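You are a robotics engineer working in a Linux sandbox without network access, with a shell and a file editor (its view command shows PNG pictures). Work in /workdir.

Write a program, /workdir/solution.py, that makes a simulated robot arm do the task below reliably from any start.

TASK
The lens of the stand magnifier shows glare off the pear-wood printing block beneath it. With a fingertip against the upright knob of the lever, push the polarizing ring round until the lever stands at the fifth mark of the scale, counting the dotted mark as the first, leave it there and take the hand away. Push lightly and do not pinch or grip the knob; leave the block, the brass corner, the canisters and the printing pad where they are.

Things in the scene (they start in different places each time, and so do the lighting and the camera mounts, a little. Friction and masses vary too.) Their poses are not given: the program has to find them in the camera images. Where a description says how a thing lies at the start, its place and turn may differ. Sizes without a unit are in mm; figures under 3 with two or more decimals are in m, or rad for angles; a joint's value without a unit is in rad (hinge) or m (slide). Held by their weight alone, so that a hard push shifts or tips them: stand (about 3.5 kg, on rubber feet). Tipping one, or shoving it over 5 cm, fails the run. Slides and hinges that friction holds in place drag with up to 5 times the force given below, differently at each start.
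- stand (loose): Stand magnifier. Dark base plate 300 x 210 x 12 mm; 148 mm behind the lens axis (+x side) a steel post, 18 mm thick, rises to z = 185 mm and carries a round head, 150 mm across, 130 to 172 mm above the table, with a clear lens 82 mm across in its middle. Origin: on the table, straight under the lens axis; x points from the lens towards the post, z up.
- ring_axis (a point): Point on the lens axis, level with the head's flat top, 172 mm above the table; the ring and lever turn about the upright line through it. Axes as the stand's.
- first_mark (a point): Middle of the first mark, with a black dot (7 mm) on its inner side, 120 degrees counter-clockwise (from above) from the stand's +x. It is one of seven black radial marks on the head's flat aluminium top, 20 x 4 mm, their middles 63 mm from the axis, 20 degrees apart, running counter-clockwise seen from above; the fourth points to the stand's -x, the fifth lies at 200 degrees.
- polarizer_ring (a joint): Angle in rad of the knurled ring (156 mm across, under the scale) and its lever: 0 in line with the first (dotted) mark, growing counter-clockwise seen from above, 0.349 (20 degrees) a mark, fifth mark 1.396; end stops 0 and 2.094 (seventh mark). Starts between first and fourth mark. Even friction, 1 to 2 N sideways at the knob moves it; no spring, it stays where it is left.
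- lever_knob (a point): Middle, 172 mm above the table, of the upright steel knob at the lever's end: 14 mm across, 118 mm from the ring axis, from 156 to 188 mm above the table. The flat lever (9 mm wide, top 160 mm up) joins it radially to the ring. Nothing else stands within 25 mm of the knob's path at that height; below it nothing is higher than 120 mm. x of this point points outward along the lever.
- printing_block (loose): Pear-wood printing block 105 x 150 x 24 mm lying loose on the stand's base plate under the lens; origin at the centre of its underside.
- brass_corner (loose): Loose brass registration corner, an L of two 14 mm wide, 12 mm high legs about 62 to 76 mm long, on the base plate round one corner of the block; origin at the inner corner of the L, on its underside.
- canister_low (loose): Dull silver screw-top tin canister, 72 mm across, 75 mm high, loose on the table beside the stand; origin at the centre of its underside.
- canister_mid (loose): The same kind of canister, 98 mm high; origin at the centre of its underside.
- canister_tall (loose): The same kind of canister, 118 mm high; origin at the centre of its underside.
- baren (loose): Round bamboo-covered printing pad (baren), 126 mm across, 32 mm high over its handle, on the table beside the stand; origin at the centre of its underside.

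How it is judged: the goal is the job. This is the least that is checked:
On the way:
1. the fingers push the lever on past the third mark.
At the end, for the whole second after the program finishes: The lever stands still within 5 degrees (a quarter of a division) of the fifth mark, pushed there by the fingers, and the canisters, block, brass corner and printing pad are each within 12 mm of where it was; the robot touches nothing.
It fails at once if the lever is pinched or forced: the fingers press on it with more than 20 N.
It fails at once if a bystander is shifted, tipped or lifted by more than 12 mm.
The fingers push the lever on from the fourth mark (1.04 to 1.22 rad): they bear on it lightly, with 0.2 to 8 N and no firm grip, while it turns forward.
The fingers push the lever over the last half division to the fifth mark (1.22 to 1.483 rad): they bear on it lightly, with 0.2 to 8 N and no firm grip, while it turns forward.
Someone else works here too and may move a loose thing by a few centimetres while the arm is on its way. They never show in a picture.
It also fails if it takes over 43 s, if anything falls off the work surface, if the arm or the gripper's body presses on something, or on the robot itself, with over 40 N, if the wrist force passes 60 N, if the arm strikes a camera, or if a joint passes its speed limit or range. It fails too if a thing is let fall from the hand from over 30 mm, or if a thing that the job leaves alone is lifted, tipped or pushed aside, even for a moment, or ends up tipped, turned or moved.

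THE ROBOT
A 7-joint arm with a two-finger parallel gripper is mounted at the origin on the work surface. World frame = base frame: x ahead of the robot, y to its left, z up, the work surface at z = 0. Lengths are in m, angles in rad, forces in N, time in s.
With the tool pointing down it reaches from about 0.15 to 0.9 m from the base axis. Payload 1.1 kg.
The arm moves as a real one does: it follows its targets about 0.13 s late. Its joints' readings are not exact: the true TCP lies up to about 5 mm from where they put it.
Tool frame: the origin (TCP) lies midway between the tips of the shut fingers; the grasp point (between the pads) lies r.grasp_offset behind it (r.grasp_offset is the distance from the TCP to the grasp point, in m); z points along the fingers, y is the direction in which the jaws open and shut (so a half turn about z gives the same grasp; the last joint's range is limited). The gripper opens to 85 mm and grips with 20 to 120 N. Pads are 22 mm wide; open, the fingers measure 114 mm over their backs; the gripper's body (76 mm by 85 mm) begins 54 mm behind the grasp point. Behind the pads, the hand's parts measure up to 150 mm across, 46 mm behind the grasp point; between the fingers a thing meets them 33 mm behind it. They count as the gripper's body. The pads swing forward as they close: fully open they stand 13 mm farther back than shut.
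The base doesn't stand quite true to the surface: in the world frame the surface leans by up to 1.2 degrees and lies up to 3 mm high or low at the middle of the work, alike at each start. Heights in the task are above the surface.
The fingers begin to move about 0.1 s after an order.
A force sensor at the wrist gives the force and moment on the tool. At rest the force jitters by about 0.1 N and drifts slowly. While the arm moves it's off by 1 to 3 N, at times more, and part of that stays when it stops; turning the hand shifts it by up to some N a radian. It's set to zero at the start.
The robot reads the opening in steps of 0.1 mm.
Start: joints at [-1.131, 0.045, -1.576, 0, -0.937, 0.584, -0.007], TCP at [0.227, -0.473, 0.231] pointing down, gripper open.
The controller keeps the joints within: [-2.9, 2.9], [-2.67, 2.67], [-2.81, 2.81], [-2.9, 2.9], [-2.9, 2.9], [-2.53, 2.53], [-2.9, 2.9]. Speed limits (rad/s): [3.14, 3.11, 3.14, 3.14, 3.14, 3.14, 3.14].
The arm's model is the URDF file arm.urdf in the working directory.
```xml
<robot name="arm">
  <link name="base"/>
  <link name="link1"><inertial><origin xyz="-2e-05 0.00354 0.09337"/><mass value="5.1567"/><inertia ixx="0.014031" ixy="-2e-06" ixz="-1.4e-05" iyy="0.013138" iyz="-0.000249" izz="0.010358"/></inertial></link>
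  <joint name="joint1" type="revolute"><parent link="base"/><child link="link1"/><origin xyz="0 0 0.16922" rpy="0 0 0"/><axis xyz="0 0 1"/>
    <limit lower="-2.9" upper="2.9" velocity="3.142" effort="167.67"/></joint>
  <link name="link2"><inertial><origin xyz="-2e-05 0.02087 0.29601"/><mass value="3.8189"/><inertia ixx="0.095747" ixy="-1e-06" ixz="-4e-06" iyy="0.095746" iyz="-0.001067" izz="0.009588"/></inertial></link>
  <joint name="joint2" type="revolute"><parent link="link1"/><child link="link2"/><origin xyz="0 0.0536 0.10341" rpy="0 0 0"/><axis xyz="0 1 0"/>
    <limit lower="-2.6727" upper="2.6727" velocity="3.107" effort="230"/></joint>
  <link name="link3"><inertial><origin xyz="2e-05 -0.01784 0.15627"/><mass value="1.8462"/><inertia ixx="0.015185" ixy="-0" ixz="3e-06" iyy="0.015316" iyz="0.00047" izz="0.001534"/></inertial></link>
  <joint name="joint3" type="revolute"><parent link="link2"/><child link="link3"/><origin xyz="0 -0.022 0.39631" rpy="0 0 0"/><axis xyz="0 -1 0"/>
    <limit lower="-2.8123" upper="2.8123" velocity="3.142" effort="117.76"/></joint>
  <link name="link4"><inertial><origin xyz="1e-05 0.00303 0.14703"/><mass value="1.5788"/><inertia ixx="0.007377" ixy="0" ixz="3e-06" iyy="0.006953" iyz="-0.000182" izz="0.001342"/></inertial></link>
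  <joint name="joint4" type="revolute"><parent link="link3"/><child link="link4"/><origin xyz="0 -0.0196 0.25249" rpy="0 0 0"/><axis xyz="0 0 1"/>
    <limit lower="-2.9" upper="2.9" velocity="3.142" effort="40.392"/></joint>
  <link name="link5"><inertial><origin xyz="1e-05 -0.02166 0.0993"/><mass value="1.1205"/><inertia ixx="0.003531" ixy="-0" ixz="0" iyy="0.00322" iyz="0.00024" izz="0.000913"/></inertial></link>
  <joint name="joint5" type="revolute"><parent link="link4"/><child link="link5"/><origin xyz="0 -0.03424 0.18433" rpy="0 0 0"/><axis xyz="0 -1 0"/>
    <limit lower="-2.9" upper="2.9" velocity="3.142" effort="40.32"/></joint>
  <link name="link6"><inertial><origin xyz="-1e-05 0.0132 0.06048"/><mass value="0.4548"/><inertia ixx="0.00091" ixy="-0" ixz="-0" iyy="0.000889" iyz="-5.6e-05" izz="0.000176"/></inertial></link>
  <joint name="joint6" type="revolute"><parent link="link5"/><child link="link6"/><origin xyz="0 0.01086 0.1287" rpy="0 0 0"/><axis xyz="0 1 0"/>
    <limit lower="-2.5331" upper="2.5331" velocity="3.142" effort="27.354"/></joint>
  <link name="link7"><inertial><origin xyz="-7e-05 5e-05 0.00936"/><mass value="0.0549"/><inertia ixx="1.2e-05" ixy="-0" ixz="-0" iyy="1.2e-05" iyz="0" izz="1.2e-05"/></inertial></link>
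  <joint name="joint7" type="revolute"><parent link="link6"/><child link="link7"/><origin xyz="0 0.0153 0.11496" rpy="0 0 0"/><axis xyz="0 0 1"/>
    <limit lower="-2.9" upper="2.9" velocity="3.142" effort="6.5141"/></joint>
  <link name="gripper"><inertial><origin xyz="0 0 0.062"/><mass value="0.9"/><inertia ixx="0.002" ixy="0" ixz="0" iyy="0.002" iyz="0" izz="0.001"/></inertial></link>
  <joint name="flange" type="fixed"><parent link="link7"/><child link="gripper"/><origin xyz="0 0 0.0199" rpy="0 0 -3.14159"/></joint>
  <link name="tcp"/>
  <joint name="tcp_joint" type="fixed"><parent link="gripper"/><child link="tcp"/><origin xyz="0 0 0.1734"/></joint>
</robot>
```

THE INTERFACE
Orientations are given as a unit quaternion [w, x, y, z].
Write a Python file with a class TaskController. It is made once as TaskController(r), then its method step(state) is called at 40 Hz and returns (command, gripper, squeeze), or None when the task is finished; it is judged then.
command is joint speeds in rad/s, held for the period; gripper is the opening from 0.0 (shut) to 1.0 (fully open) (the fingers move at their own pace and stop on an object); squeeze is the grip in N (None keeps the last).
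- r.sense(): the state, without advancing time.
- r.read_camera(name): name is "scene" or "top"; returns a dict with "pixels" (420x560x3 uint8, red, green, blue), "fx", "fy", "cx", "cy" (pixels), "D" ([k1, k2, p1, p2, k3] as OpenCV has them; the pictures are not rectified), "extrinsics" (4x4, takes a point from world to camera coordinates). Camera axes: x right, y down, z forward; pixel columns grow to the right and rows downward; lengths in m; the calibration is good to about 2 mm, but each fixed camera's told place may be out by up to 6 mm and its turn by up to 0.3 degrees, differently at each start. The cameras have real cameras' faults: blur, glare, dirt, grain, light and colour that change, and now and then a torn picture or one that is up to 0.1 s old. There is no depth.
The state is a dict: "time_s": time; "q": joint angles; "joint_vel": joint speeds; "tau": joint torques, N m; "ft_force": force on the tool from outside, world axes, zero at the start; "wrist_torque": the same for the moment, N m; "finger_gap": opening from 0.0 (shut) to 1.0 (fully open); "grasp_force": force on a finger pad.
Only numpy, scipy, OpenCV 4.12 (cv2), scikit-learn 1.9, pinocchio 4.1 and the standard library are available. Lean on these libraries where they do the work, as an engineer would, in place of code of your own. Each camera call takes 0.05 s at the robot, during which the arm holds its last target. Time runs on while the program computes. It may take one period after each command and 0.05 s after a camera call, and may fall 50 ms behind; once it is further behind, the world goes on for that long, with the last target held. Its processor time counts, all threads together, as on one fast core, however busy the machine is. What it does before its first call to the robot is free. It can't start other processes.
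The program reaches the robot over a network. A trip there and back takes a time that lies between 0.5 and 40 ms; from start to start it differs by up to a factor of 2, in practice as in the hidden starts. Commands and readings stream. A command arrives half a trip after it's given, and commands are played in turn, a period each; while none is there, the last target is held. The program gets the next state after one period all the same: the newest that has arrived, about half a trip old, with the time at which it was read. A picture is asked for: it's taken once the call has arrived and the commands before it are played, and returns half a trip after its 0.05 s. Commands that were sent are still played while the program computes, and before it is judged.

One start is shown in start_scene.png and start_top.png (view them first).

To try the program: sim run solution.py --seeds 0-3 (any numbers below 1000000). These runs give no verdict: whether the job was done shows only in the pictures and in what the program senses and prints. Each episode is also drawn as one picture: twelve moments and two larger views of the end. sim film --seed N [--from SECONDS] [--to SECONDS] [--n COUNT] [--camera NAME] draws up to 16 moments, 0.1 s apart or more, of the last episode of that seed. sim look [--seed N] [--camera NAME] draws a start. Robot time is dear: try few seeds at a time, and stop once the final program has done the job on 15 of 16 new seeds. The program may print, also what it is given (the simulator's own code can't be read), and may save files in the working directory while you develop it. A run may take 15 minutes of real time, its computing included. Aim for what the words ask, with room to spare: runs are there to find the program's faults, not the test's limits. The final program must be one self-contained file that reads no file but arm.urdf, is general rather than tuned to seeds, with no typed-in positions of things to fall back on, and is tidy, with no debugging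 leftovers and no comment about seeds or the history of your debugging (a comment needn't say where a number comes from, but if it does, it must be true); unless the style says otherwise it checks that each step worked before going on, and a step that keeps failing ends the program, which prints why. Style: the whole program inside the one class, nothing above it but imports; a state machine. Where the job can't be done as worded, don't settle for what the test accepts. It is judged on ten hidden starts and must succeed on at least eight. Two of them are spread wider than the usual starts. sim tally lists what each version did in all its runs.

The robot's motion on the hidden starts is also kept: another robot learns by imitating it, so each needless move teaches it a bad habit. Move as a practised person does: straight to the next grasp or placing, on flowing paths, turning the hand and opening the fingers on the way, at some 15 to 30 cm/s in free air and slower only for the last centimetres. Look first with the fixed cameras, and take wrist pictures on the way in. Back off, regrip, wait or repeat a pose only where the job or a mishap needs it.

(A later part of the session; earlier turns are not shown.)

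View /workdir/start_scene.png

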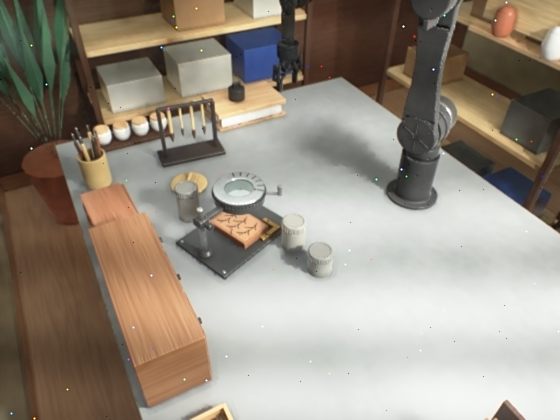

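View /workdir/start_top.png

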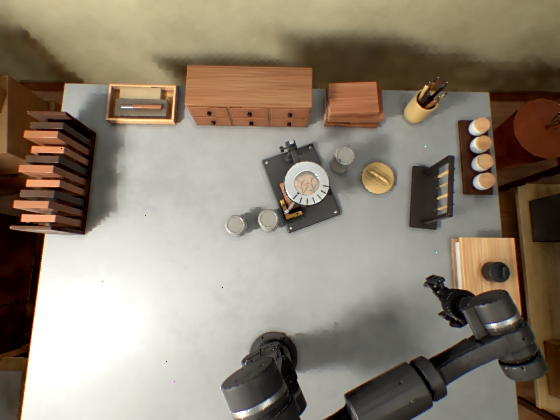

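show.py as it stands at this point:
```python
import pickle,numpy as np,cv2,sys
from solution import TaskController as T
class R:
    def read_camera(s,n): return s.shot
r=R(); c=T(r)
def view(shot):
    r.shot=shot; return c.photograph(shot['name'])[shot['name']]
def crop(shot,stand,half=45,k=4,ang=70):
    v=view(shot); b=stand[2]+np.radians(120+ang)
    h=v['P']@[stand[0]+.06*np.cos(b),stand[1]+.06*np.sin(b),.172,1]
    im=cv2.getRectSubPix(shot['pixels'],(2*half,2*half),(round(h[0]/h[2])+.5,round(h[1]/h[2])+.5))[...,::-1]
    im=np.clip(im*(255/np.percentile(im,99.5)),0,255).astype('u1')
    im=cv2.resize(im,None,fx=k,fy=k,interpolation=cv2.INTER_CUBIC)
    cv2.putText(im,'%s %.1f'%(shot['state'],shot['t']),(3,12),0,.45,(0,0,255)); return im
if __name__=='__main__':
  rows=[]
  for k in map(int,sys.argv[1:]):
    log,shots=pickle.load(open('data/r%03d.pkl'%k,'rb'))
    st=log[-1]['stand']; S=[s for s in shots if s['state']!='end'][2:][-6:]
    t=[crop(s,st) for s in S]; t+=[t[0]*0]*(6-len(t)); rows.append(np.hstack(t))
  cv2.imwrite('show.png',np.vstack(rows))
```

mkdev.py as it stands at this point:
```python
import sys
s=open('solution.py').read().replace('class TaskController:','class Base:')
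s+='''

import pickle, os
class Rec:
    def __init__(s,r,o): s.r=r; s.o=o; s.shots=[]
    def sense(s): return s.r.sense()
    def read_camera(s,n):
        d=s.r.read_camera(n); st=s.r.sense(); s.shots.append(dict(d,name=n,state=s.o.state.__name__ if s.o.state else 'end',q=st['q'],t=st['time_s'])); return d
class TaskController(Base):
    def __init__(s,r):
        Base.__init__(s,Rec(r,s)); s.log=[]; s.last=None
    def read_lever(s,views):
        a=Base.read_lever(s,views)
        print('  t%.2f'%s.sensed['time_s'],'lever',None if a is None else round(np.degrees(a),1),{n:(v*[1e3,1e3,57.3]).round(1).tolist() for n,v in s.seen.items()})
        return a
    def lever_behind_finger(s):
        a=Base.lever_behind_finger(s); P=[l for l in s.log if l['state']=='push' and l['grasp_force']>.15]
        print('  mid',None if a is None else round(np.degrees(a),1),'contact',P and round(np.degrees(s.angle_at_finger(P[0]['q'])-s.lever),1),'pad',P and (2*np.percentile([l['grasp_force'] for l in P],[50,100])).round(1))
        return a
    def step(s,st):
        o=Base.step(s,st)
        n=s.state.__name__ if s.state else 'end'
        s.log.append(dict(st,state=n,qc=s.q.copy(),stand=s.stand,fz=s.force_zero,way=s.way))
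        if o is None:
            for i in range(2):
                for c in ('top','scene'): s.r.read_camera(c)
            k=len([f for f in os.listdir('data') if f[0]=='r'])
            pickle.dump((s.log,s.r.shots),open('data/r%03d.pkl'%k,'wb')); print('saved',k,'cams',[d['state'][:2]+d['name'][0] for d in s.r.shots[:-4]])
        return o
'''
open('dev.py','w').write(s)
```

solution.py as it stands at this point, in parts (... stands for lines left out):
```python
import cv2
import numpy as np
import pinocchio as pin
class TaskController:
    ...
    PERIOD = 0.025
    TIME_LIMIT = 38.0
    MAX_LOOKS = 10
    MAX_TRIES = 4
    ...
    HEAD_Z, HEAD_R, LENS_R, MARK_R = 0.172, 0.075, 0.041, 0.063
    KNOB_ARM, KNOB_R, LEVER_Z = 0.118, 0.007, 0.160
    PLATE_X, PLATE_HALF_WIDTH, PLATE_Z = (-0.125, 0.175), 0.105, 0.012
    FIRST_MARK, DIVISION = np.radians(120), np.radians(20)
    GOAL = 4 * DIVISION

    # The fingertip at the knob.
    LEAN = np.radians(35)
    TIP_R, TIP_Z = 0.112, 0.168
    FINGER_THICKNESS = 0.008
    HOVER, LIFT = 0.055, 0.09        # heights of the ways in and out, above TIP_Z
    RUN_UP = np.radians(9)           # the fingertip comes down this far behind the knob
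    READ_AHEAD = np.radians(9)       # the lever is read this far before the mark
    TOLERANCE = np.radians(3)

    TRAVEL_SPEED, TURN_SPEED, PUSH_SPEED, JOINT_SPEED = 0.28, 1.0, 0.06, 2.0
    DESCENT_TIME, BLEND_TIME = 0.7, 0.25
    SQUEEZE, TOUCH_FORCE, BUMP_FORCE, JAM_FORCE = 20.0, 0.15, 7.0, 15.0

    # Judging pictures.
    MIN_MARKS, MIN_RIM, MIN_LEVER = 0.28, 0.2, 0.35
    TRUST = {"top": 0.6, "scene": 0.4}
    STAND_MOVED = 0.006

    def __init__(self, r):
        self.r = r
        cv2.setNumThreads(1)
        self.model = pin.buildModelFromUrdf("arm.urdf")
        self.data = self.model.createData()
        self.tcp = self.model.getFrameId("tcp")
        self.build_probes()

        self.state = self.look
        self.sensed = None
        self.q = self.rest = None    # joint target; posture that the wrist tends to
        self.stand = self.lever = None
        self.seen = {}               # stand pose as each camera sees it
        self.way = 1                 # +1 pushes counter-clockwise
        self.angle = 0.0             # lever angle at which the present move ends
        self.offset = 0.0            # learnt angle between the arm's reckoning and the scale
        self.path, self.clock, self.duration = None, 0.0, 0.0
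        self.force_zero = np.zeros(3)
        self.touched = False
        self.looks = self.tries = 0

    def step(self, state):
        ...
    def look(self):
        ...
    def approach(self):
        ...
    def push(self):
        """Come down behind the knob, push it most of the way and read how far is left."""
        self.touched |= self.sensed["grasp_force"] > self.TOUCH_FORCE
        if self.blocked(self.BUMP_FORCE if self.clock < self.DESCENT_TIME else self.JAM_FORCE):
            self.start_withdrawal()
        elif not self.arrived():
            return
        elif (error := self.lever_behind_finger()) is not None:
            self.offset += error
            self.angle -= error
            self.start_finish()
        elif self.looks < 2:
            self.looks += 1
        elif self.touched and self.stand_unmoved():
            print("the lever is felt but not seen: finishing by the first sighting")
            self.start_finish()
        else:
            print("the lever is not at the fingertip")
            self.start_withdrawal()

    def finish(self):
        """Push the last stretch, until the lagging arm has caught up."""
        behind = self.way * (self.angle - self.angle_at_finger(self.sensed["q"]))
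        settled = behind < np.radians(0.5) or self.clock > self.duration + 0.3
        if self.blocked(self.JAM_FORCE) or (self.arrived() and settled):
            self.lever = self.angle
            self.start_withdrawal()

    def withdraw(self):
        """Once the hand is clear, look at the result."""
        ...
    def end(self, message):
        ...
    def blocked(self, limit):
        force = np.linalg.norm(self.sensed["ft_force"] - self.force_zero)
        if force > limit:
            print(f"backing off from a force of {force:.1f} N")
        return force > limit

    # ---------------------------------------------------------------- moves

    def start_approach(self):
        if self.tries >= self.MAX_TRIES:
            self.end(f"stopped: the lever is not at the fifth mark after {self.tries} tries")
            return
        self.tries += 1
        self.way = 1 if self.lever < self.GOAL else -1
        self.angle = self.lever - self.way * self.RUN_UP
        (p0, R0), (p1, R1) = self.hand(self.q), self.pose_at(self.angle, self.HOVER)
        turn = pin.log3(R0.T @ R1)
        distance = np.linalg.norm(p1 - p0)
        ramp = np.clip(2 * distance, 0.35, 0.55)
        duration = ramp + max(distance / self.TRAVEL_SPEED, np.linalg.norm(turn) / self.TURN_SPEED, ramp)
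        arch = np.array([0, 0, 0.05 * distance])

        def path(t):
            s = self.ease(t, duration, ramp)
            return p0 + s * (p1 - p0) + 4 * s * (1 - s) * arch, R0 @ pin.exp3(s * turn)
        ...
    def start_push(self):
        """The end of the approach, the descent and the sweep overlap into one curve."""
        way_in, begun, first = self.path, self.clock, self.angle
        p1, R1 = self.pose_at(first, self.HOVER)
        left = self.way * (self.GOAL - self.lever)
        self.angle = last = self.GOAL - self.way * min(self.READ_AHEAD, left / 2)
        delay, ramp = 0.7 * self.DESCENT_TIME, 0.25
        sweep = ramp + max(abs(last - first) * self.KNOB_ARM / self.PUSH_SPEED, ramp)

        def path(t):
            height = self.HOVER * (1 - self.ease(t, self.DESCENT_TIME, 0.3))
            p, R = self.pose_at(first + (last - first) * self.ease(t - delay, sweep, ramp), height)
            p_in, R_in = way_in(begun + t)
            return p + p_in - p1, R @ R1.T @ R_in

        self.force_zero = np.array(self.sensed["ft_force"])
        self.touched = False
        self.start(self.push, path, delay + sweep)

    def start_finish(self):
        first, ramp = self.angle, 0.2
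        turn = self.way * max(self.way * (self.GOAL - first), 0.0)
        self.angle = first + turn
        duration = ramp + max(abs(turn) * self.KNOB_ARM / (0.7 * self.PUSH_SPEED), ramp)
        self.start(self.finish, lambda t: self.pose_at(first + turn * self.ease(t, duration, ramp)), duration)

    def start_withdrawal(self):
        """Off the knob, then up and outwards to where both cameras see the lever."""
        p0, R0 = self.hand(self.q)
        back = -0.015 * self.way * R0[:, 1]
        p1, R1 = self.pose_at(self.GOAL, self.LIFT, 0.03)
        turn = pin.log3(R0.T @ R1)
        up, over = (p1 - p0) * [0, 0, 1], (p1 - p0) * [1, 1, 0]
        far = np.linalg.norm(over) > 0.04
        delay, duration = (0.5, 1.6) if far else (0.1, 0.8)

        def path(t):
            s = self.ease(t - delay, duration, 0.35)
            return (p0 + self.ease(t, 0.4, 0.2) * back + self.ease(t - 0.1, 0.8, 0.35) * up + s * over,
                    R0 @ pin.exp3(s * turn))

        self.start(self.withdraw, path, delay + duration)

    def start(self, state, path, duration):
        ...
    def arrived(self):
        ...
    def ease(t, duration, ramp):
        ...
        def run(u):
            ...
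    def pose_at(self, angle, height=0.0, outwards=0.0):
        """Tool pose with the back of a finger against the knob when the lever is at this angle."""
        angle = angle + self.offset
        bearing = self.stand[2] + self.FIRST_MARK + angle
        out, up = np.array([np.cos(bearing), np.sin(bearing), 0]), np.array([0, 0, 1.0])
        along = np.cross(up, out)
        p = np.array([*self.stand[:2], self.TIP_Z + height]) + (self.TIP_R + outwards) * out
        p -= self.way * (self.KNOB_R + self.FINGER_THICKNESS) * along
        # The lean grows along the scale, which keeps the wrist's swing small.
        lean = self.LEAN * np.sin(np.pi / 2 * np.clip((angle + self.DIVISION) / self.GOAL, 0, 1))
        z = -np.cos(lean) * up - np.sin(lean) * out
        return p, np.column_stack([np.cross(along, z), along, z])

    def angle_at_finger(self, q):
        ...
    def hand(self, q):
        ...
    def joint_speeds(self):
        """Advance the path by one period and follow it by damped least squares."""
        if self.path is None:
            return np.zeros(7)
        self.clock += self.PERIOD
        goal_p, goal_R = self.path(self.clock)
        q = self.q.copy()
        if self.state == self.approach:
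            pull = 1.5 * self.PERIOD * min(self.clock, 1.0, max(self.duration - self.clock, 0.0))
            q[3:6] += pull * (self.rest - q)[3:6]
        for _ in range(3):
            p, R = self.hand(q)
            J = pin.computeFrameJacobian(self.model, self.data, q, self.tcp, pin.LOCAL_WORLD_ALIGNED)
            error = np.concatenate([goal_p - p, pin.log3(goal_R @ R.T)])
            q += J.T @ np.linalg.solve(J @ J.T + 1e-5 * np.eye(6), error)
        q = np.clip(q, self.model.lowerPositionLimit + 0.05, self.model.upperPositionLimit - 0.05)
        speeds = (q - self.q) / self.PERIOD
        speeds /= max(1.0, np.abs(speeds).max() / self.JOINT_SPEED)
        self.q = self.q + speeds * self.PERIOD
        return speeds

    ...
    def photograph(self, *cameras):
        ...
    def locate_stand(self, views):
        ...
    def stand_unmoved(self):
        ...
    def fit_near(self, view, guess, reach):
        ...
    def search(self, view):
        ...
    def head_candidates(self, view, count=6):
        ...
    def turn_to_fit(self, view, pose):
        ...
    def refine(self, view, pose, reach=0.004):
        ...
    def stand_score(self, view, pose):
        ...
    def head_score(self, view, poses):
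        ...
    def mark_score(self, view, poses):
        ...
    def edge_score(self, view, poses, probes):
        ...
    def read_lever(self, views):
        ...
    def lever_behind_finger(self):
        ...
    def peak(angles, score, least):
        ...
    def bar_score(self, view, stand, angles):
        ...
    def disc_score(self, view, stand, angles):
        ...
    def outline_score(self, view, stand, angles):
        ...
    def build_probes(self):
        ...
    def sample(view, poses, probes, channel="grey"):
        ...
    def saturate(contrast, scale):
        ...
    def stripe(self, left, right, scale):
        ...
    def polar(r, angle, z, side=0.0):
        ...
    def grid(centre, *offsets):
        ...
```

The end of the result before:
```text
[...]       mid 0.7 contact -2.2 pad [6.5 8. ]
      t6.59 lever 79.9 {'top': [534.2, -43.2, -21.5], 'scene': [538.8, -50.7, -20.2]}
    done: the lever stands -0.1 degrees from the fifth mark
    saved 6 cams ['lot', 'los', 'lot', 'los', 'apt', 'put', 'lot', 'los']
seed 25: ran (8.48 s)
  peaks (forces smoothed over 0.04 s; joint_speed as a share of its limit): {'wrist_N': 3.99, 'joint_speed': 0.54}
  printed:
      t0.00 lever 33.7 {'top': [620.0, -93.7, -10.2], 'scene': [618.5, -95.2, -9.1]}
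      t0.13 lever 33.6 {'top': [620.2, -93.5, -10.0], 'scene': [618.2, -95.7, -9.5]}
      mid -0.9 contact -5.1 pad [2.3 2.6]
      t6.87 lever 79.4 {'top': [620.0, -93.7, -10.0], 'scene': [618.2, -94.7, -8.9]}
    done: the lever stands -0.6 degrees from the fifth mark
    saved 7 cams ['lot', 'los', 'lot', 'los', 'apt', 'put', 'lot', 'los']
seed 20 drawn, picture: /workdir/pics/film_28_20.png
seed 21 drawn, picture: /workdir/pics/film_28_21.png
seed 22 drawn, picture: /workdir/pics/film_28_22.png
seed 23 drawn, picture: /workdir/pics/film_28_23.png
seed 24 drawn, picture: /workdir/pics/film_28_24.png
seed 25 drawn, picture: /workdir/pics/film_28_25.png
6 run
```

```bash
cd /workdir; cat > pf.py <<'E'
from show import *
rows=[]
for k in map(int,sys.argv[1:]):
    log,shots=pickle.load(open('data/r%03d.pkl'%k,'rb')); im=np.full((260,1000,3),255,'u1'); R_=[]
    for l in log:
        if l['stand'] is None: continue
        c.stand=l['stand']; p=c.hand(l['q'])[0]; pc=c.hand(l['qc'])[0]; a=c.angle_at_finger(l['q']); b=a+c.stand[2]+c.FIRST_MARK; F=l['ft_force']-l['fz']
        R_.append([l['time_s'],F@[np.cos(b),np.sin(b),0],-F@[-np.sin(b),np.cos(b),0],F[2],2*l['grasp_force'],np.degrees(a)/10,(np.linalg.norm(p[:2]-c.stand[:2])-.113)*1e3,(p[2]-.168)*1e3,*p])
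    R_=np.array(R_); v=np.r_[0,np.linalg.norm(np.diff(R_[:,8:],axis=0),axis=1)/np.maximum(np.diff(R_[:,0]),.02)]*40
    for y in range(-8,12,4): cv2.line(im,(0,150-12*y),(1000,150-12*y),(200,200,200) if y else (0,0,0))
    for d,col in zip([*R_[:,1:6].T,v],[(0,0,255),(0,160,0),(255,0,0),(0,0,0),(200,0,200),(0,180,255)]):
        cv2.polylines(im,[np.c_[(R_[:,0]-2)*170,150-12*d].astype(np.int32)],False,col)
    cv2.putText(im,'%d red Fr, green Ft, blue Fz, black 2*pad, magenta ang/10, orange speed'%k,(5,255),0,.45,0); rows.append(im)
rows+=[rows[0]*0]*(len(rows)%2)
cv2.imwrite('pf.png',np.vstack([np.hstack(rows[i:i+2]) for i in range(0,len(rows),2)]))
E
python3 pf.py 2 3 4 5 6 7; sed -i 's/\[2:\]\[-6:\]/[4:][-6:]/' show.py; python3 show.py 2 3 4 5 6 7
```

View /workdir/pf.png

View /workdir/show.png

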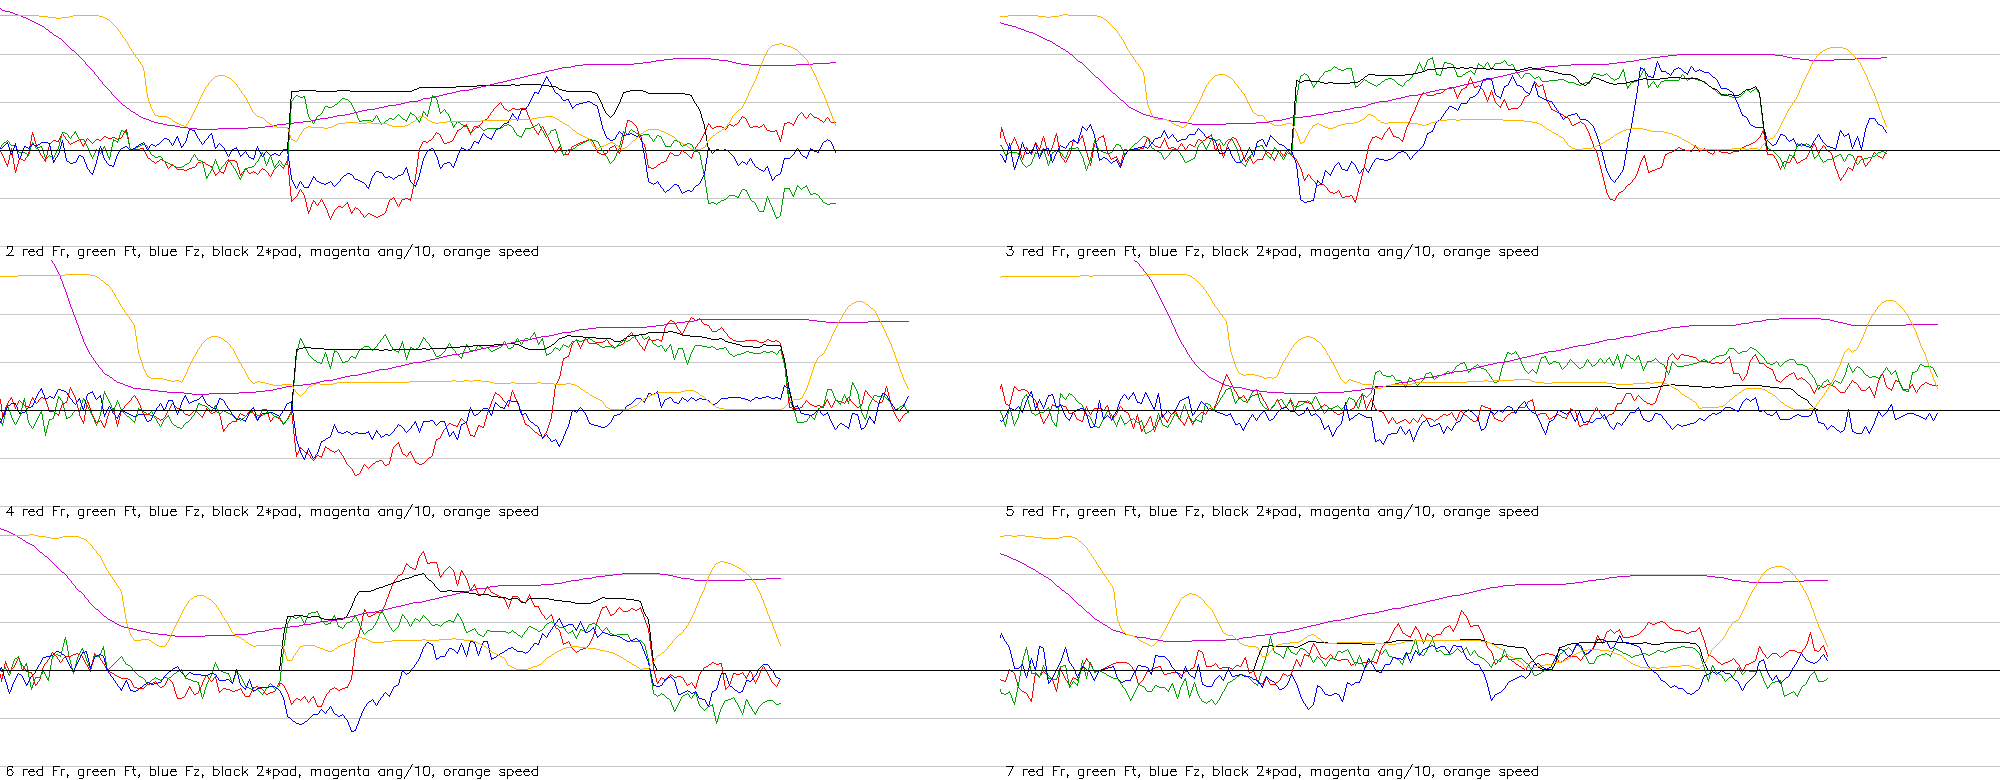

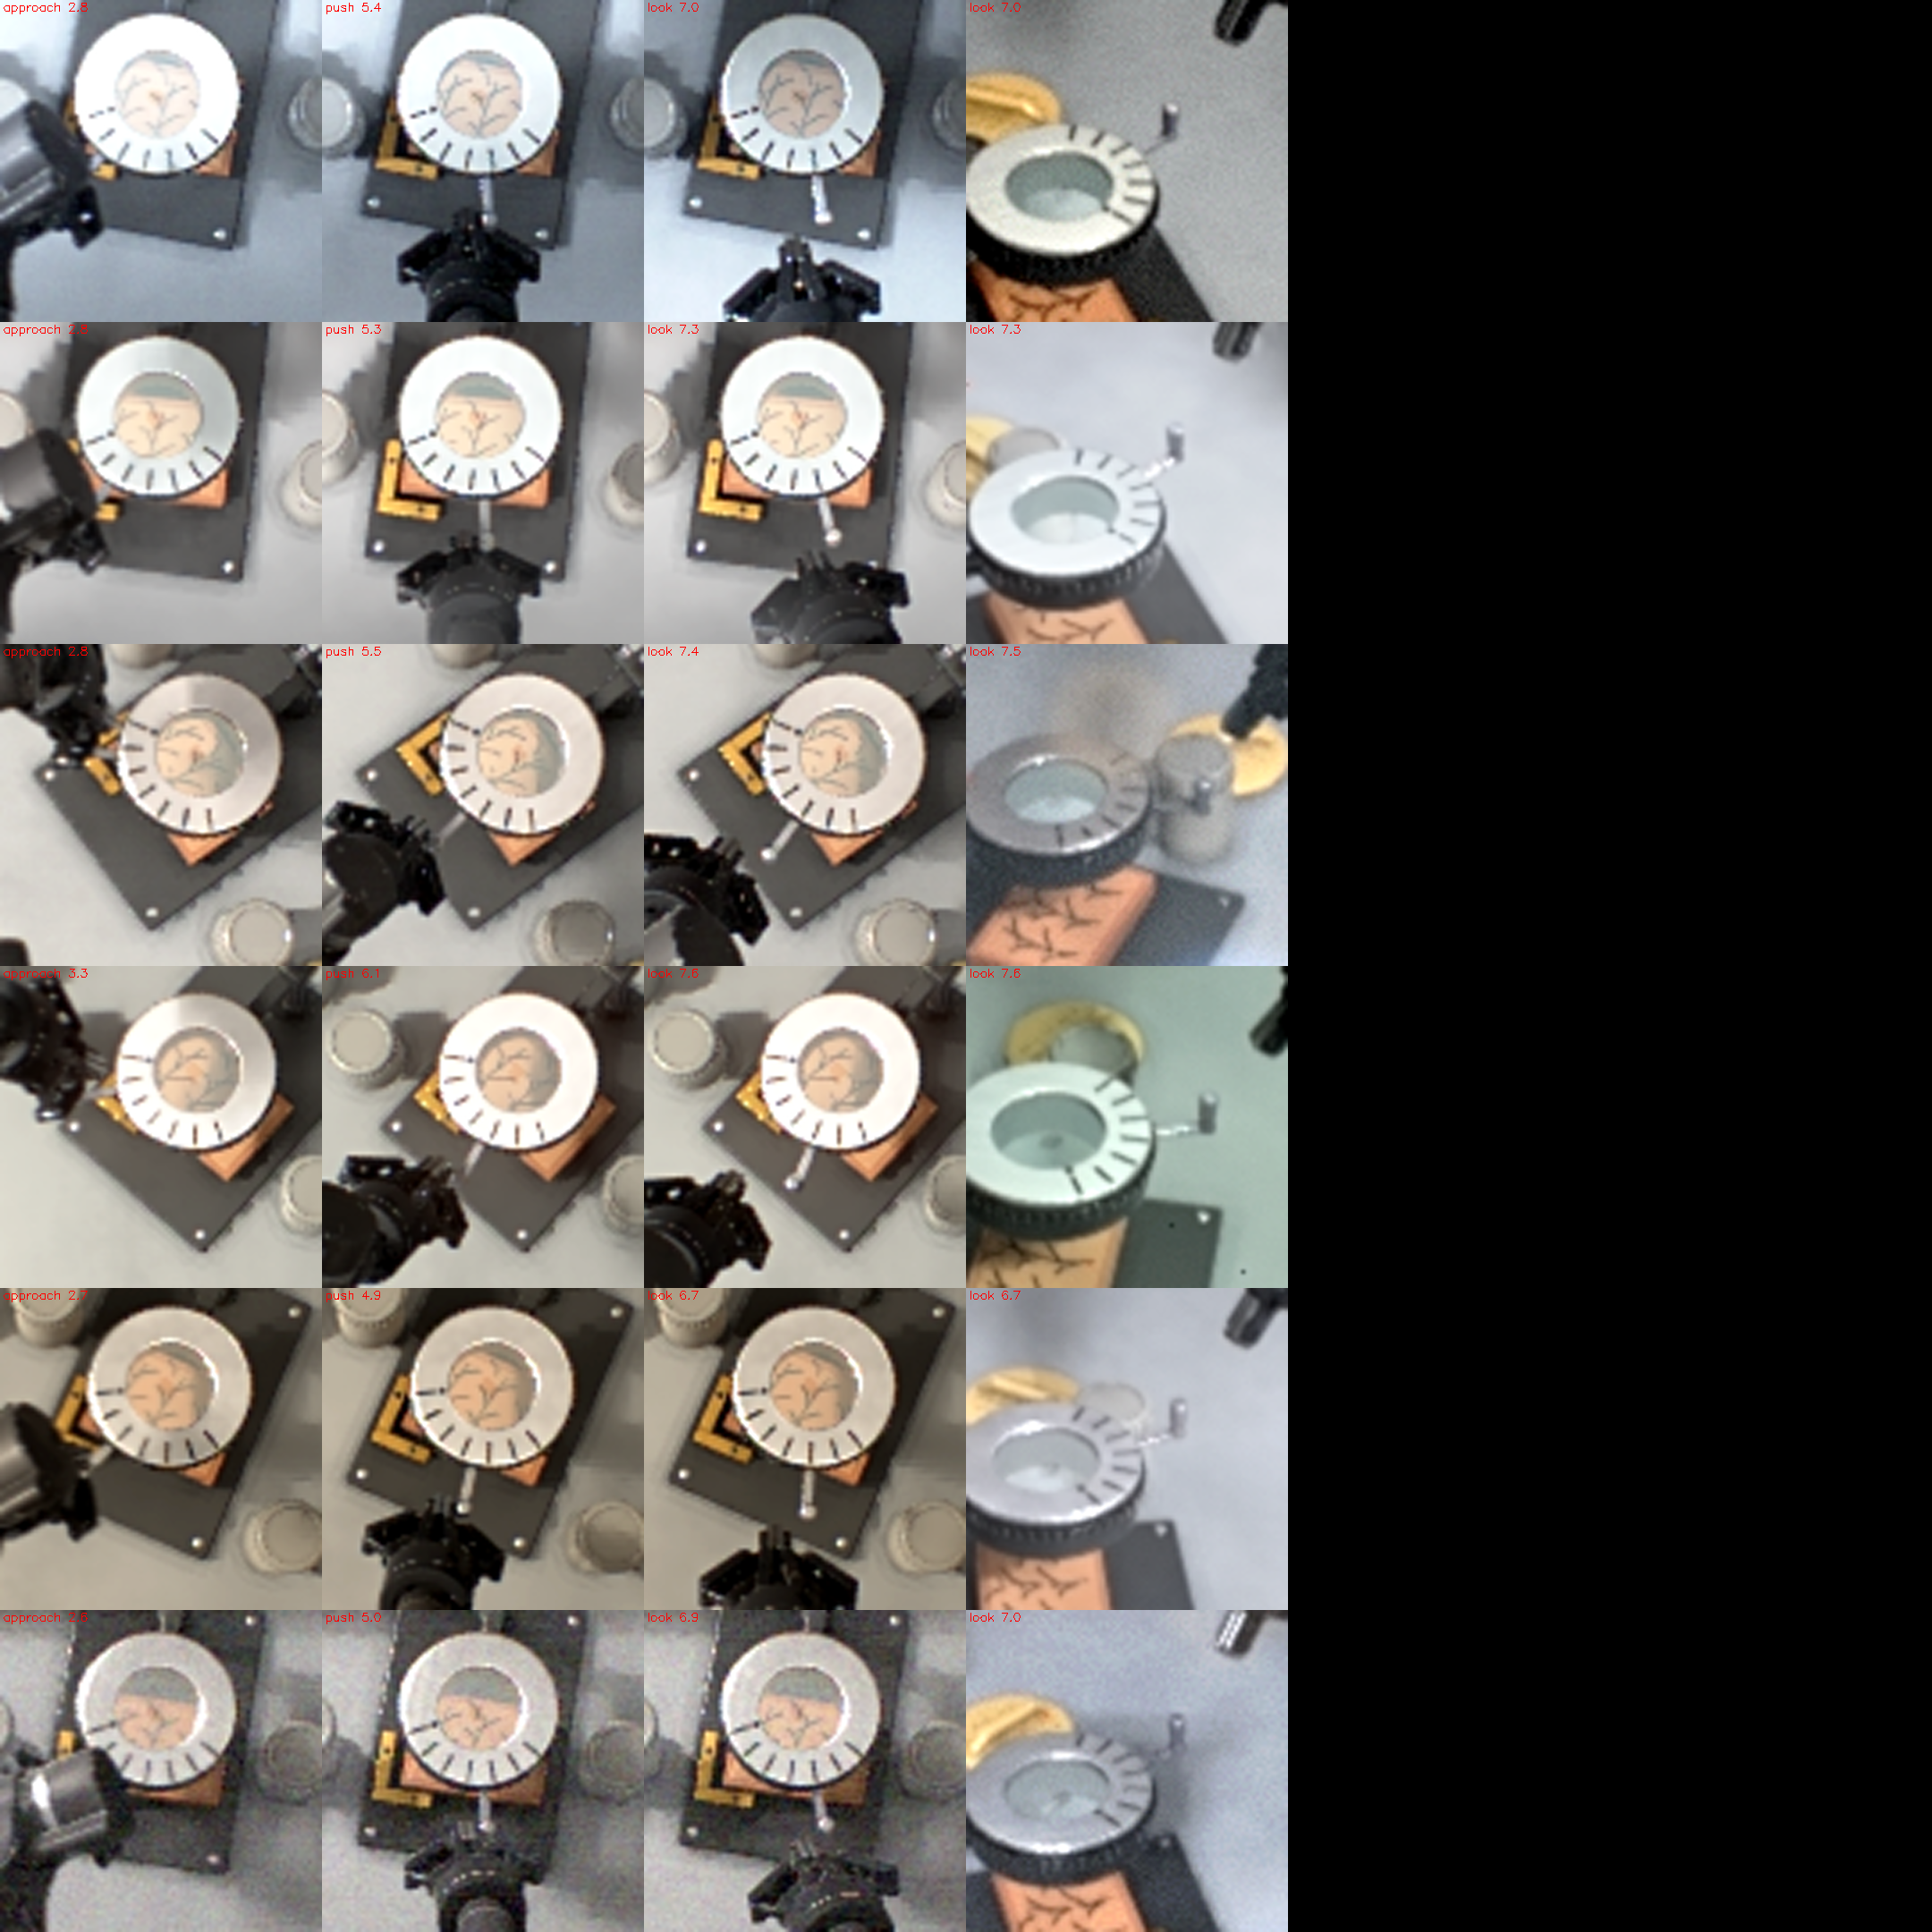

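```bash
cd /workdir; cat > ft.py <<'E'
from show import *
T_=[]
for k in map(int,sys.argv[1:]):
    log,shots=pickle.load(open('data/r%03d.pkl'%k,'rb')); D=shots[-4:]
    V={d['name']:view(d) for d in D[:2]}; c.locate_stand(V); col=[]
    for j,n in enumerate(('top','scene')):
        v=V[n]; p,R_=c.hand(D[-1]['q']); sh=np.r_[(c.seen.get(n,c.stand)-c.stand)[:2],0]
        def pr(X):
            h=(np.reshape(X,(-1,3))@R_.T+p+sh)@v['P'][:,:3].T+v['P'][:,3]; return h[:,:2]/h[:,2:]
        half,kk=18,9; o=np.round(pr([0,0,-.015])[0]).astype(int)-half
        im=np.mean([s['pixels'] for s in D[j::2]],0)[o[1]:o[1]+2*half,o[0]:o[0]+2*half,::-1]
        im=cv2.resize((np.clip(im/np.percentile(im,99.5),0,1)**.55*255).astype('u1'),None,fx=kk,fy=kk,interpolation=cv2.INTER_CUBIC)
        for z in (0,-.0375):
            u=(pr([[-.011,-.008,z],[.011,-.008,z],[.011,.008,z],[-.011,.008,z]])-o+.5)*kk-.5
            cv2.polylines(im,[np.round(u).astype(np.int32)],True,(0,0,255) if z==0 else (0,255,0))
        col.append(im)
    T_.append(np.vstack(col))
cv2.imwrite('ft.png',np.hstack(T_))
E
python3 ft.py 2 3 4 5 6 7
```

View /workdir/ft.png

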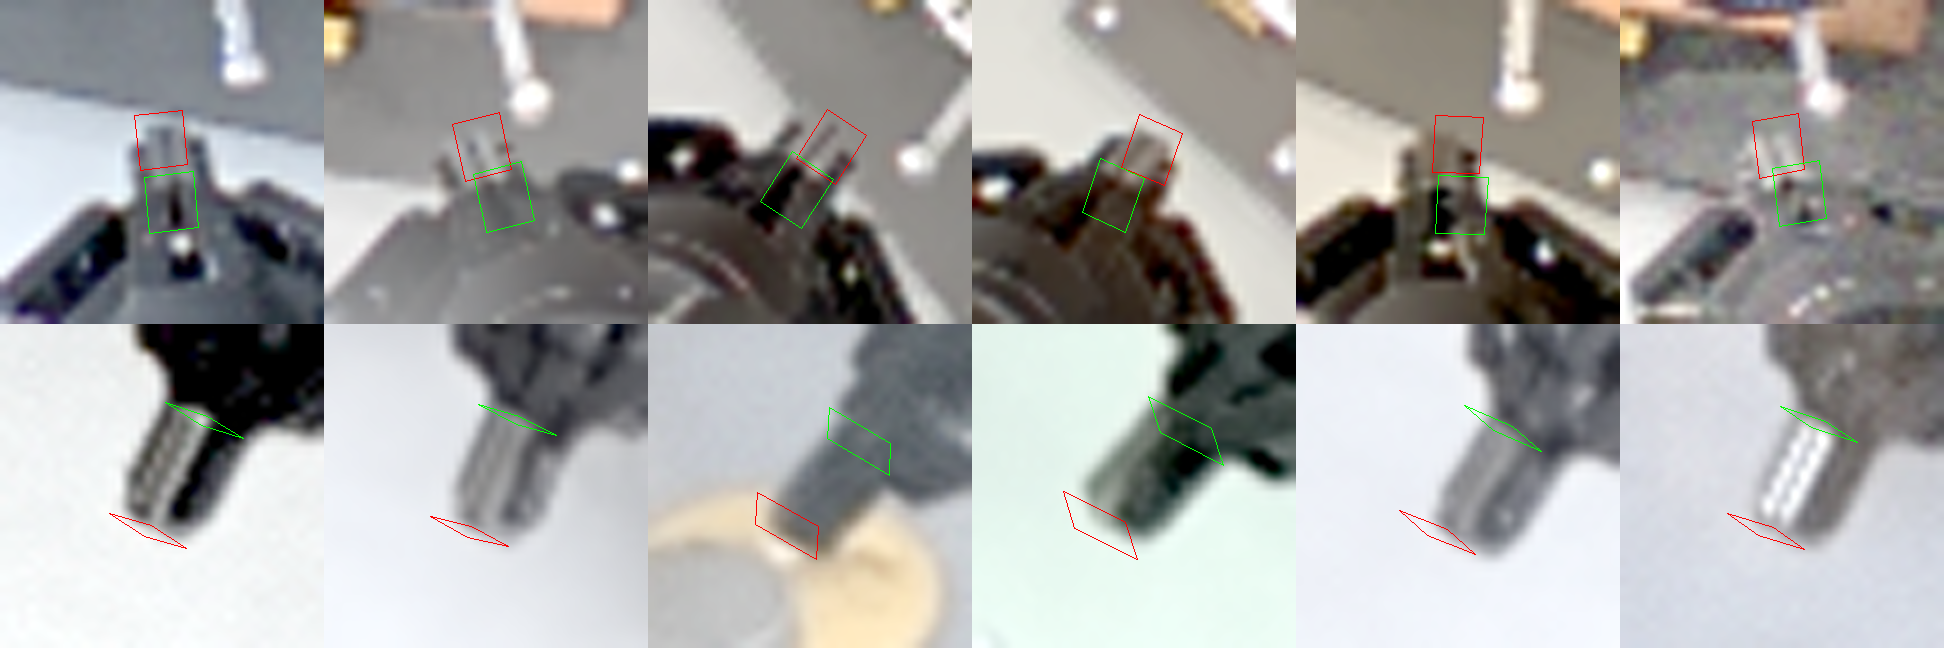

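```bash
cd /workdir; cat > tq.py <<'E'
from show import *
np.set_printoptions(precision=2,suppress=True,linewidth=200)
for k in map(int,sys.argv[1:]):
    log,shots=pickle.load(open('data/r%03d.pkl'%k,'rb'))
    F=np.array([l['ft_force'] for l in log]); M=np.array([l['wrist_torque'] for l in log]); g=np.array([l['grasp_force'] for l in log]); Rm=np.array([c.hand(l['q'])[1] for l in log])
    i=np.nonzero(g>.1)[0]; a=slice(i[0]-10,i[0]-1); b=slice(i[-1]+2,i[-1]+10)
    Ft=np.einsum('nij,ni->nj',Rm,F); Mt=np.einsum('nij,ni->nj',Rm,M)
    print(k,'world F',F[a].mean(0),F[b].mean(0),'tool F',Ft[a].mean(0),Ft[b].mean(0),'sd',Ft[a].std(0),'tool M/.17',Mt[a].mean(0)/.17,Mt[b].mean(0)/.17,Mt[a].std(0)/.17)
    if k in(4,6):
        for j in i[::8]: print('   ',Ft[j]-Ft[a].mean(0),(Mt[j]-Mt[a].mean(0))/[.17,.17,.01],round(2*g[j],1))
E
python3 tq.py 0 1 2 3 4 5 6 7
```

```text
0 world F [-0.2   0.55  0.22] [-0.08  0.68 -0.53] tool F [-0.37 -0.33 -0.41] [-0.24 -0.68  0.47] sd [0.74 0.51 0.83] tool M/.17 [ 0.   -1.59  0.04] [-0.18 -2.1   0.05] [0.05 0.05 0.04]
1 world F [ 0.21  0.23 -0.14] [-0.43 -0.2  -0.96] tool F [-0.05 -0.3   0.14] [-0.92 -0.03  0.56] sd [0.54 0.51 0.43] tool M/.17 [ 0.13 -0.81  0.02] [-0.08 -2.2   0.01] [0.06 0.08 0.04]
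2 world F [-0.14  0.02 -1.64] [-2.24 -2.11 -1.73] tool F [-0.78  0.09  1.45] [-3.01  1.83  0.01] sd [0.3  0.43 0.29] tool M/.17 [ 0.17 -1.67  0.12] [-0.24 -2.47  0.33] [0.11 0.08 0.03]
3 world F [ 0.83 -0.67 -0.29] [ 1.54 -0.36 -0.03] tool F [ 0.82 -0.08  0.73] [1.14 0.72 0.83] sd [0.39 0.4  0.48] tool M/.17 [ 0.13 -1.71  0.13] [-0.25 -2.26  0.27] [0.07 0.12 0.04]
4 world F [ 0.09 -0.79 -0.53] [ 0.18 -0.19 -0.53] tool F [ 0.49 -0.18  0.79] [-0.09  0.05  0.58] sd [0.41 0.33 0.4 ] tool M/.17 [ 0.08 -1.62  0.14] [-0.06 -2.41  0.11] [0.09 0.1  0.04]
    [ 2.05 -5.06  3.54] [ 5.72  1.47 -4.62] 5.1
    [ 1.72 -3.78  3.23] [ 5.74  1.53 -5.02] 5.0
    [ 2.74 -5.51  3.75] [ 5.57  1.42 -5.94] 5.1
    [ 1.49 -5.06  2.35] [ 5.66  1.34 -5.4 ] 5.0
    [ 2.53 -5.31  2.72] [ 5.63  0.83 -5.69] 5.1
    [ 0.26 -5.73  1.43] [ 5.7  -0.23 -3.23] 5.3
    [-0.86 -5.54 -0.83] [ 5.67 -1.26 -1.31] 5.5
    [ 0.83 -6.52  2.08] [ 5.57  0.66 -3.99] 5.0
    [-4.35 -5.59 -1.46] [ 5.91 -5.77  2.9 ] 6.2
    [-4.99 -5.66 -2.28] [ 5.62 -5.95  4.39] 6.0
    [-3.48 -6.31 -3.22] [ 6.01 -4.89  3.81] 6.3
    [-4.96 -5.66 -4.19] [ 6.03 -5.43  4.15] 6.3
    [-4.92 -5.67 -4.01] [ 5.42 -5.1   2.87] 5.9
    [-4.09 -5.21 -3.95] [ 4.98 -4.56  2.64] 5.3
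    [-3.87 -5.42 -3.81] [ 5.02 -4.55  1.19] 5.4
5 world F [ 0.07 -1.36  0.36] [-1.06  1.41 -0.15] tool F [1.41 0.07 0.19] [-1.33 -0.88 -0.75] sd [0.48 0.41 0.8 ] tool M/.17 [ 0.13 -1.52  0.18] [ 0.09 -2.25 -0.2 ] [0.06 0.08 0.04]
6 world F [-0.19 -0.66 -0.68] [ 0.34 -0.86 -0.68] tool F [-0.01  0.57  0.78] [-0.1   0.86  0.76] sd [0.34 0.4  0.22] tool M/.17 [ 0.07 -1.96 -0.05] [-0.09 -2.19 -0.19] [0.11 0.02 0.03]
    [-0.81 -3.2   0.55] [ 2.81  0.01 -1.5 ] 2.9
    [ 0.01 -6.44  2.85] [ 5.4  -0.24 -1.13] 4.4
    [-2.55 -5.79  2.85] [ 5.62 -2.68  1.04] 5.2
    [-5.82 -6.63 -3.39] [ 5.78 -5.98  4.37] 7.0
    [-7.3  -6.49 -7.91] [ 5.93 -7.45  5.92] 7.9
    [-5.78 -6.4  -7.83] [ 5.74 -5.2   3.41] 6.5
    [-4.33 -5.59 -7.63] [ 5.29 -4.17  1.57] 6.3
    [-4.16 -5.87 -6.6 ] [ 5.53 -3.86  1.85] 6.0
    [ 0.5  -5.76 -5.72] [ 5.39  0.14 -4.17] 5.7
    [-1.6  -5.99 -6.12] [ 5.35 -0.73 -4.44] 5.8
    [-2.64 -4.58 -6.46] [ 5.16 -2.67 -1.43] 5.9
7 world F [ 0.27  0.01 -0.48] [ 0.74  0.33 -0.56] tool F [-0.04 -0.19  0.51] [ 0.32 -0.21  0.91] sd [0.33 0.84 0.28] tool M/.17 [ 0.13 -1.84  0.05] [-0.07 -2.24  0.01] [0.08 0.08 0.06]
```

```bash
cd /workdir; python3 - <<'E'
s=open('solution.py').read()
def between(a,b,new):
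    global s
    i=s.index(a); j=s.index(b,i); s=s[:i]+new+s[j:]
def rep(a,b):
    global s
    assert s.count(a)==1,a; s=s.replace(a,b)
rep('''    TIP_R, TIP_Z = 0.112, 0.168
    FINGER_THICKNESS = 0.008
    HOVER, LIFT = 0.055, 0.09        # heights of the ways in and out, above TIP_Z
''','''    CONTACT_R, CONTACT_Z = 0.114, 0.175   # a little inboard, where the leaning finger has more room
    CONTACT_DEPTH, FINGER_THICKNESS = 0.013, 0.013
    HOVER, LIFT = 0.06, 0.09         # heights of the ways in and out, above the push
''')
rep('''    TOLERANCE = np.radians(3)
''','''    LAG = np.radians(1)              # by this much the arm stops short of a target that turns back
    TOLERANCE = np.radians(3)
''')
rep("0.28, 1.0, 0.06, 2.0","0.28, 1.0, 0.05, 2.0")
rep("= 0.7, 0.25\n","= 0.65, 0.3\n")
rep('''7.0, 15.0
''','''7.0, 15.0

    # Yielding to the knob's sideways drag on the finger.
    YIELD_RATE, YIELD_LEAD, YIELD_LIMIT = 0.0013, 0.1, 0.008   # m/s per N, s, m
    DEAD_BAND = np.array([0.2, 0.0, 0.8])
    SENSOR_TO_CONTACT = 0.18
''')
rep('''        self.force_zero = np.zeros(3)
''','''        self.force_zero, self.side_zero = np.zeros(3), np.zeros(3)
        self.side_load, self.yielded = np.zeros(3), np.zeros(3)
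''')
rep('''        self.touched |= self.sensed["grasp_force"] > self.TOUCH_FORCE
''','''        self.yield_sideways()
''')
between('    def finish(self):','            self.lever = self.angle','''    def finish(self):
        """Push the last stretch."""
        self.yield_sideways()
        if self.blocked(self.JAM_FORCE) or self.arrived():
''')
rep('''        return force > limit
''','''        return force > limit

    def yield_sideways(self):
        """Let the finger follow the knob's true circle, so that it pushes without rubbing."""
        R = self.hand(self.sensed["q"])[1]
        # Along the finger, the force tells the load. Across it, the moment does, with far less noise.
        load = R.T @ self.sensed["ft_force"]
        hand = self.model.inertias[7]
        own_moment = np.cross(R @ hand.lever, hand.mass * self.model.gravity.linear)
        load[:2] = R[:, 1] @ (self.sensed["wrist_torque"] - own_moment) / self.SENSOR_TO_CONTACT, 0.0
        self.touched |= self.sensed["grasp_force"] > self.TOUCH_FORCE
        if not self.touched:
            self.side_zero += 0.2 * (load - self.side_zero)
            return
        load -= self.side_zero
        load -= np.clip(load, -self.DEAD_BAND, self.DEAD_BAND)
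        change = 0.5 * (load - self.side_load)
        self.side_load += change
        self.yielded += self.YIELD_RATE * (self.side_load * self.PERIOD + change * self.YIELD_LEAD)
        self.yielded = np.clip(self.yielded, -self.YIELD_LIMIT, self.YIELD_LIMIT)
''')
rep("0.7 * self.DESCENT_TIME, 0.25","0.6 * self.DESCENT_TIME, 0.25")
rep("self.DESCENT_TIME, 0.3))","self.DESCENT_TIME, 0.25))")
rep('''        self.angle = first + turn
''','''        self.angle = first + turn
        turn += self.way * self.LAG
''')
rep("(0.7 * self.PUSH_SPEED)","(0.8 * self.PUSH_SPEED)")
rep('''        p0, R0 = self.hand(self.q)
        back''','''        p0, R0 = self.hand(self.q)
        self.side_load, self.yielded = np.zeros(3), np.zeros(3)
        back''')
rep("self.pose_at(self.GOAL, self.LIFT, 0.03)","self.pose_at(self.GOAL, self.LIFT, 0.035)")
rep("far = np.linalg.norm(over) > 0.04","far = np.linalg.norm(over) > 0.055")
between("        p = np.array([*self.stand[:2], self.TIP_Z","    def hand(","""        contact = np.array([*self.stand[:2], self.CONTACT_Z + height]) + (self.CONTACT_R + outwards) * out
        contact -= self.way * (self.KNOB_R + self.FINGER_THICKNESS) * along
        # The lean grows along the scale, which keeps the wrist's swing small.
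        lean = self.LEAN * np.sin(np.pi / 2 * np.clip((angle + self.DIVISION) / self.GOAL, 0, 1))
        z = -np.cos(lean) * up - np.sin(lean) * out
        return contact + self.CONTACT_DEPTH * z, np.column_stack([np.cross(along, z), along, z])

    def angle_at_finger(self, q):
        \"\"\"The inverse of pose_at: the lever angle that goes with these joint angles.\"\"\"
        x, y = self.hand(q)[0][:2] - self.stand[:2]
        bearing = np.arctan2(y, x) + self.way * np.arcsin((self.KNOB_R + self.FINGER_THICKNESS) / np.hypot(x, y))
        return (bearing - self.stand[2] - self.FIRST_MARK - self.offset + np.pi) % (2 * np.pi) - np.pi

""")
rep('''        q = self.q.copy()
''','''        goal_p = goal_p + goal_R @ self.yielded
        q = self.q.copy()
''')
open('solution.py','w').write(s)
m=open('mkdev.py').read()
m=m.replace("way=s.way","way=s.way,y=s.yielded.copy(),sl=s.side_load.copy(),sz=s.side_zero.copy()")
m=m.replace("    def step","""    def peak(s,a,sc,least):
        s.pk=getattr(s,'pk',[])+[round(float(sc.max()),2)]; return Base.peak(a,sc,least)
    def step""").replace("print('saved',k,","print('saved',k,'peaks',s.pk,'yield',(np.abs([l['y'] for l in s.log]).max(0)*1e3).round(1),")
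open('mkdev.py','w').write(m)
p=open('pf.py').read()
p=p.replace("F@[np.cos(b),np.sin(b),0],-F@[-np.sin(b),np.cos(b),0],F[2],","l['sl'][0],l['y'][0]*1e3,l['sl'][2],").replace("red Fr, green Ft, blue Fz","red side x, green yield x mm, blue side z")
open('pf.py','w').write(p)
E
python3 mkdev.py; sim run dev.py --seeds 21,22,24,25 | grep -v drawn;  python3 pf.py 8 9 10 11
```

View /workdir/pf.png

```text
seed 21: ran (9.09 s)
  peaks (forces smoothed over 0.04 s; joint_speed as a share of its limit): {'wrist_N': 7.32, 'joint_speed': 0.33}
  printed:
      t0.00 lever 23.1 {'top': [555.5, -90.5, -54.5], 'scene': [548.3, -98.5, -53.1]}
      t0.13 lever 23.0 {'top': [555.5, -90.5, -54.5], 'scene': [548.0, -98.7, -53.1]}
      mid 0.9 contact -0.6 pad [5.6 6.1]
      t7.47 lever 78.6 {'top': [555.5, -90.2, -54.2], 'scene': [548.3, -98.5, -53.1]}
    done: the lever stands -1.4 degrees from the fifth mark
    saved 11 peaks [0.51, 0.53, 0.48, 0.52, 0.65, 0.61, 0.75] yield [3.3 0.  1. ] cams ['lot', 'los', 'lot', 'los', 'apt', 'put', 'lot', 'los']
seed 22: ran (8.83 s)
  peaks (forces smoothed over 0.04 s; joint_speed as a share of its limit): {'wrist_N': 8.22, 'joint_speed': 0.47}
  printed:
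      t0.00 lever 31.0 {'top': [598.2, -27.0, -7.3], 'scene': [592.2, -19.0, -6.0]}
      t0.13 lever 31.0 {'top': [598.2, -27.0, -7.3], 'scene': [592.2, -19.2, -6.2]}
      mid 1.4 contact -1.2 pad [6.3 6.8]
      t7.22 lever 79.4 {'top': [598.2, -27.2, -7.3], 'scene': [592.2, -19.2, -6.2]}
    done: the lever stands -0.6 degrees from the fifth mark
    saved 9 peaks [0.66, 0.75, 0.66, 0.75, 0.7, 0.68, 0.77] yield [1.2 0.  1.6] cams ['lot', 'los', 'lot', 'los', 'apt', 'put', 'lot', 'los']
seed 24: ran (8.48 s)
  peaks (forces smoothed over 0.04 s; joint_speed as a share of its limit): {'wrist_N': 7.85, 'joint_speed': 0.42}
  printed:
      t0.00 lever 37.7 {'top': [534.2, -43.2, -21.5], 'scene': [538.8, -50.7, -20.2]}
      t0.13 lever 37.7 {'top': [534.2, -43.2, -21.5], 'scene': [538.8, -50.7, -20.2]}
      mid 2.3 contact -0.1 pad [5.8 6.4]
      t6.87 lever 80.1 {'top': [534.2, -43.2, -21.5], 'scene': [538.8, -50.7, -20.2]}
    done: the lever stands +0.1 degrees from the fifth mark
    saved 8 peaks [0.7, 0.82, 0.7, 0.82, 0.77, 0.68, 0.79] yield [2.8 0.  3.7] cams ['lot', 'los', 'lot', 'los', 'apt', 'put', 'lot', 'los']
seed 25: ran (8.53 s)
  peaks (forces smoothed over 0.04 s; joint_speed as a share of its limit): {'wrist_N': 3.44, 'joint_speed': 0.45}
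  printed:
      t0.00 lever 33.7 {'top': [620.0, -93.7, -10.2], 'scene': [618.5, -95.2, -9.1]}
      t0.13 lever 33.6 {'top': [620.2, -93.5, -10.0], 'scene': [618.2, -95.7, -9.5]}
      mid 1.5 contact -2.6 pad [2.3 2.6]
      t6.92 lever 80.3 {'top': [620.2, -93.5, -10.0], 'scene': [618.2, -94.7, -8.9]}
    done: the lever stands +0.3 degrees from the fifth mark
    saved 10 peaks [0.61, 0.62, 0.6, 0.62, 0.81, 0.64, 0.75] yield [1.3 0.  2.1] cams ['lot', 'los', 'lot', 'los', 'apt', 'put', 'lot', 'los']
4 run
```

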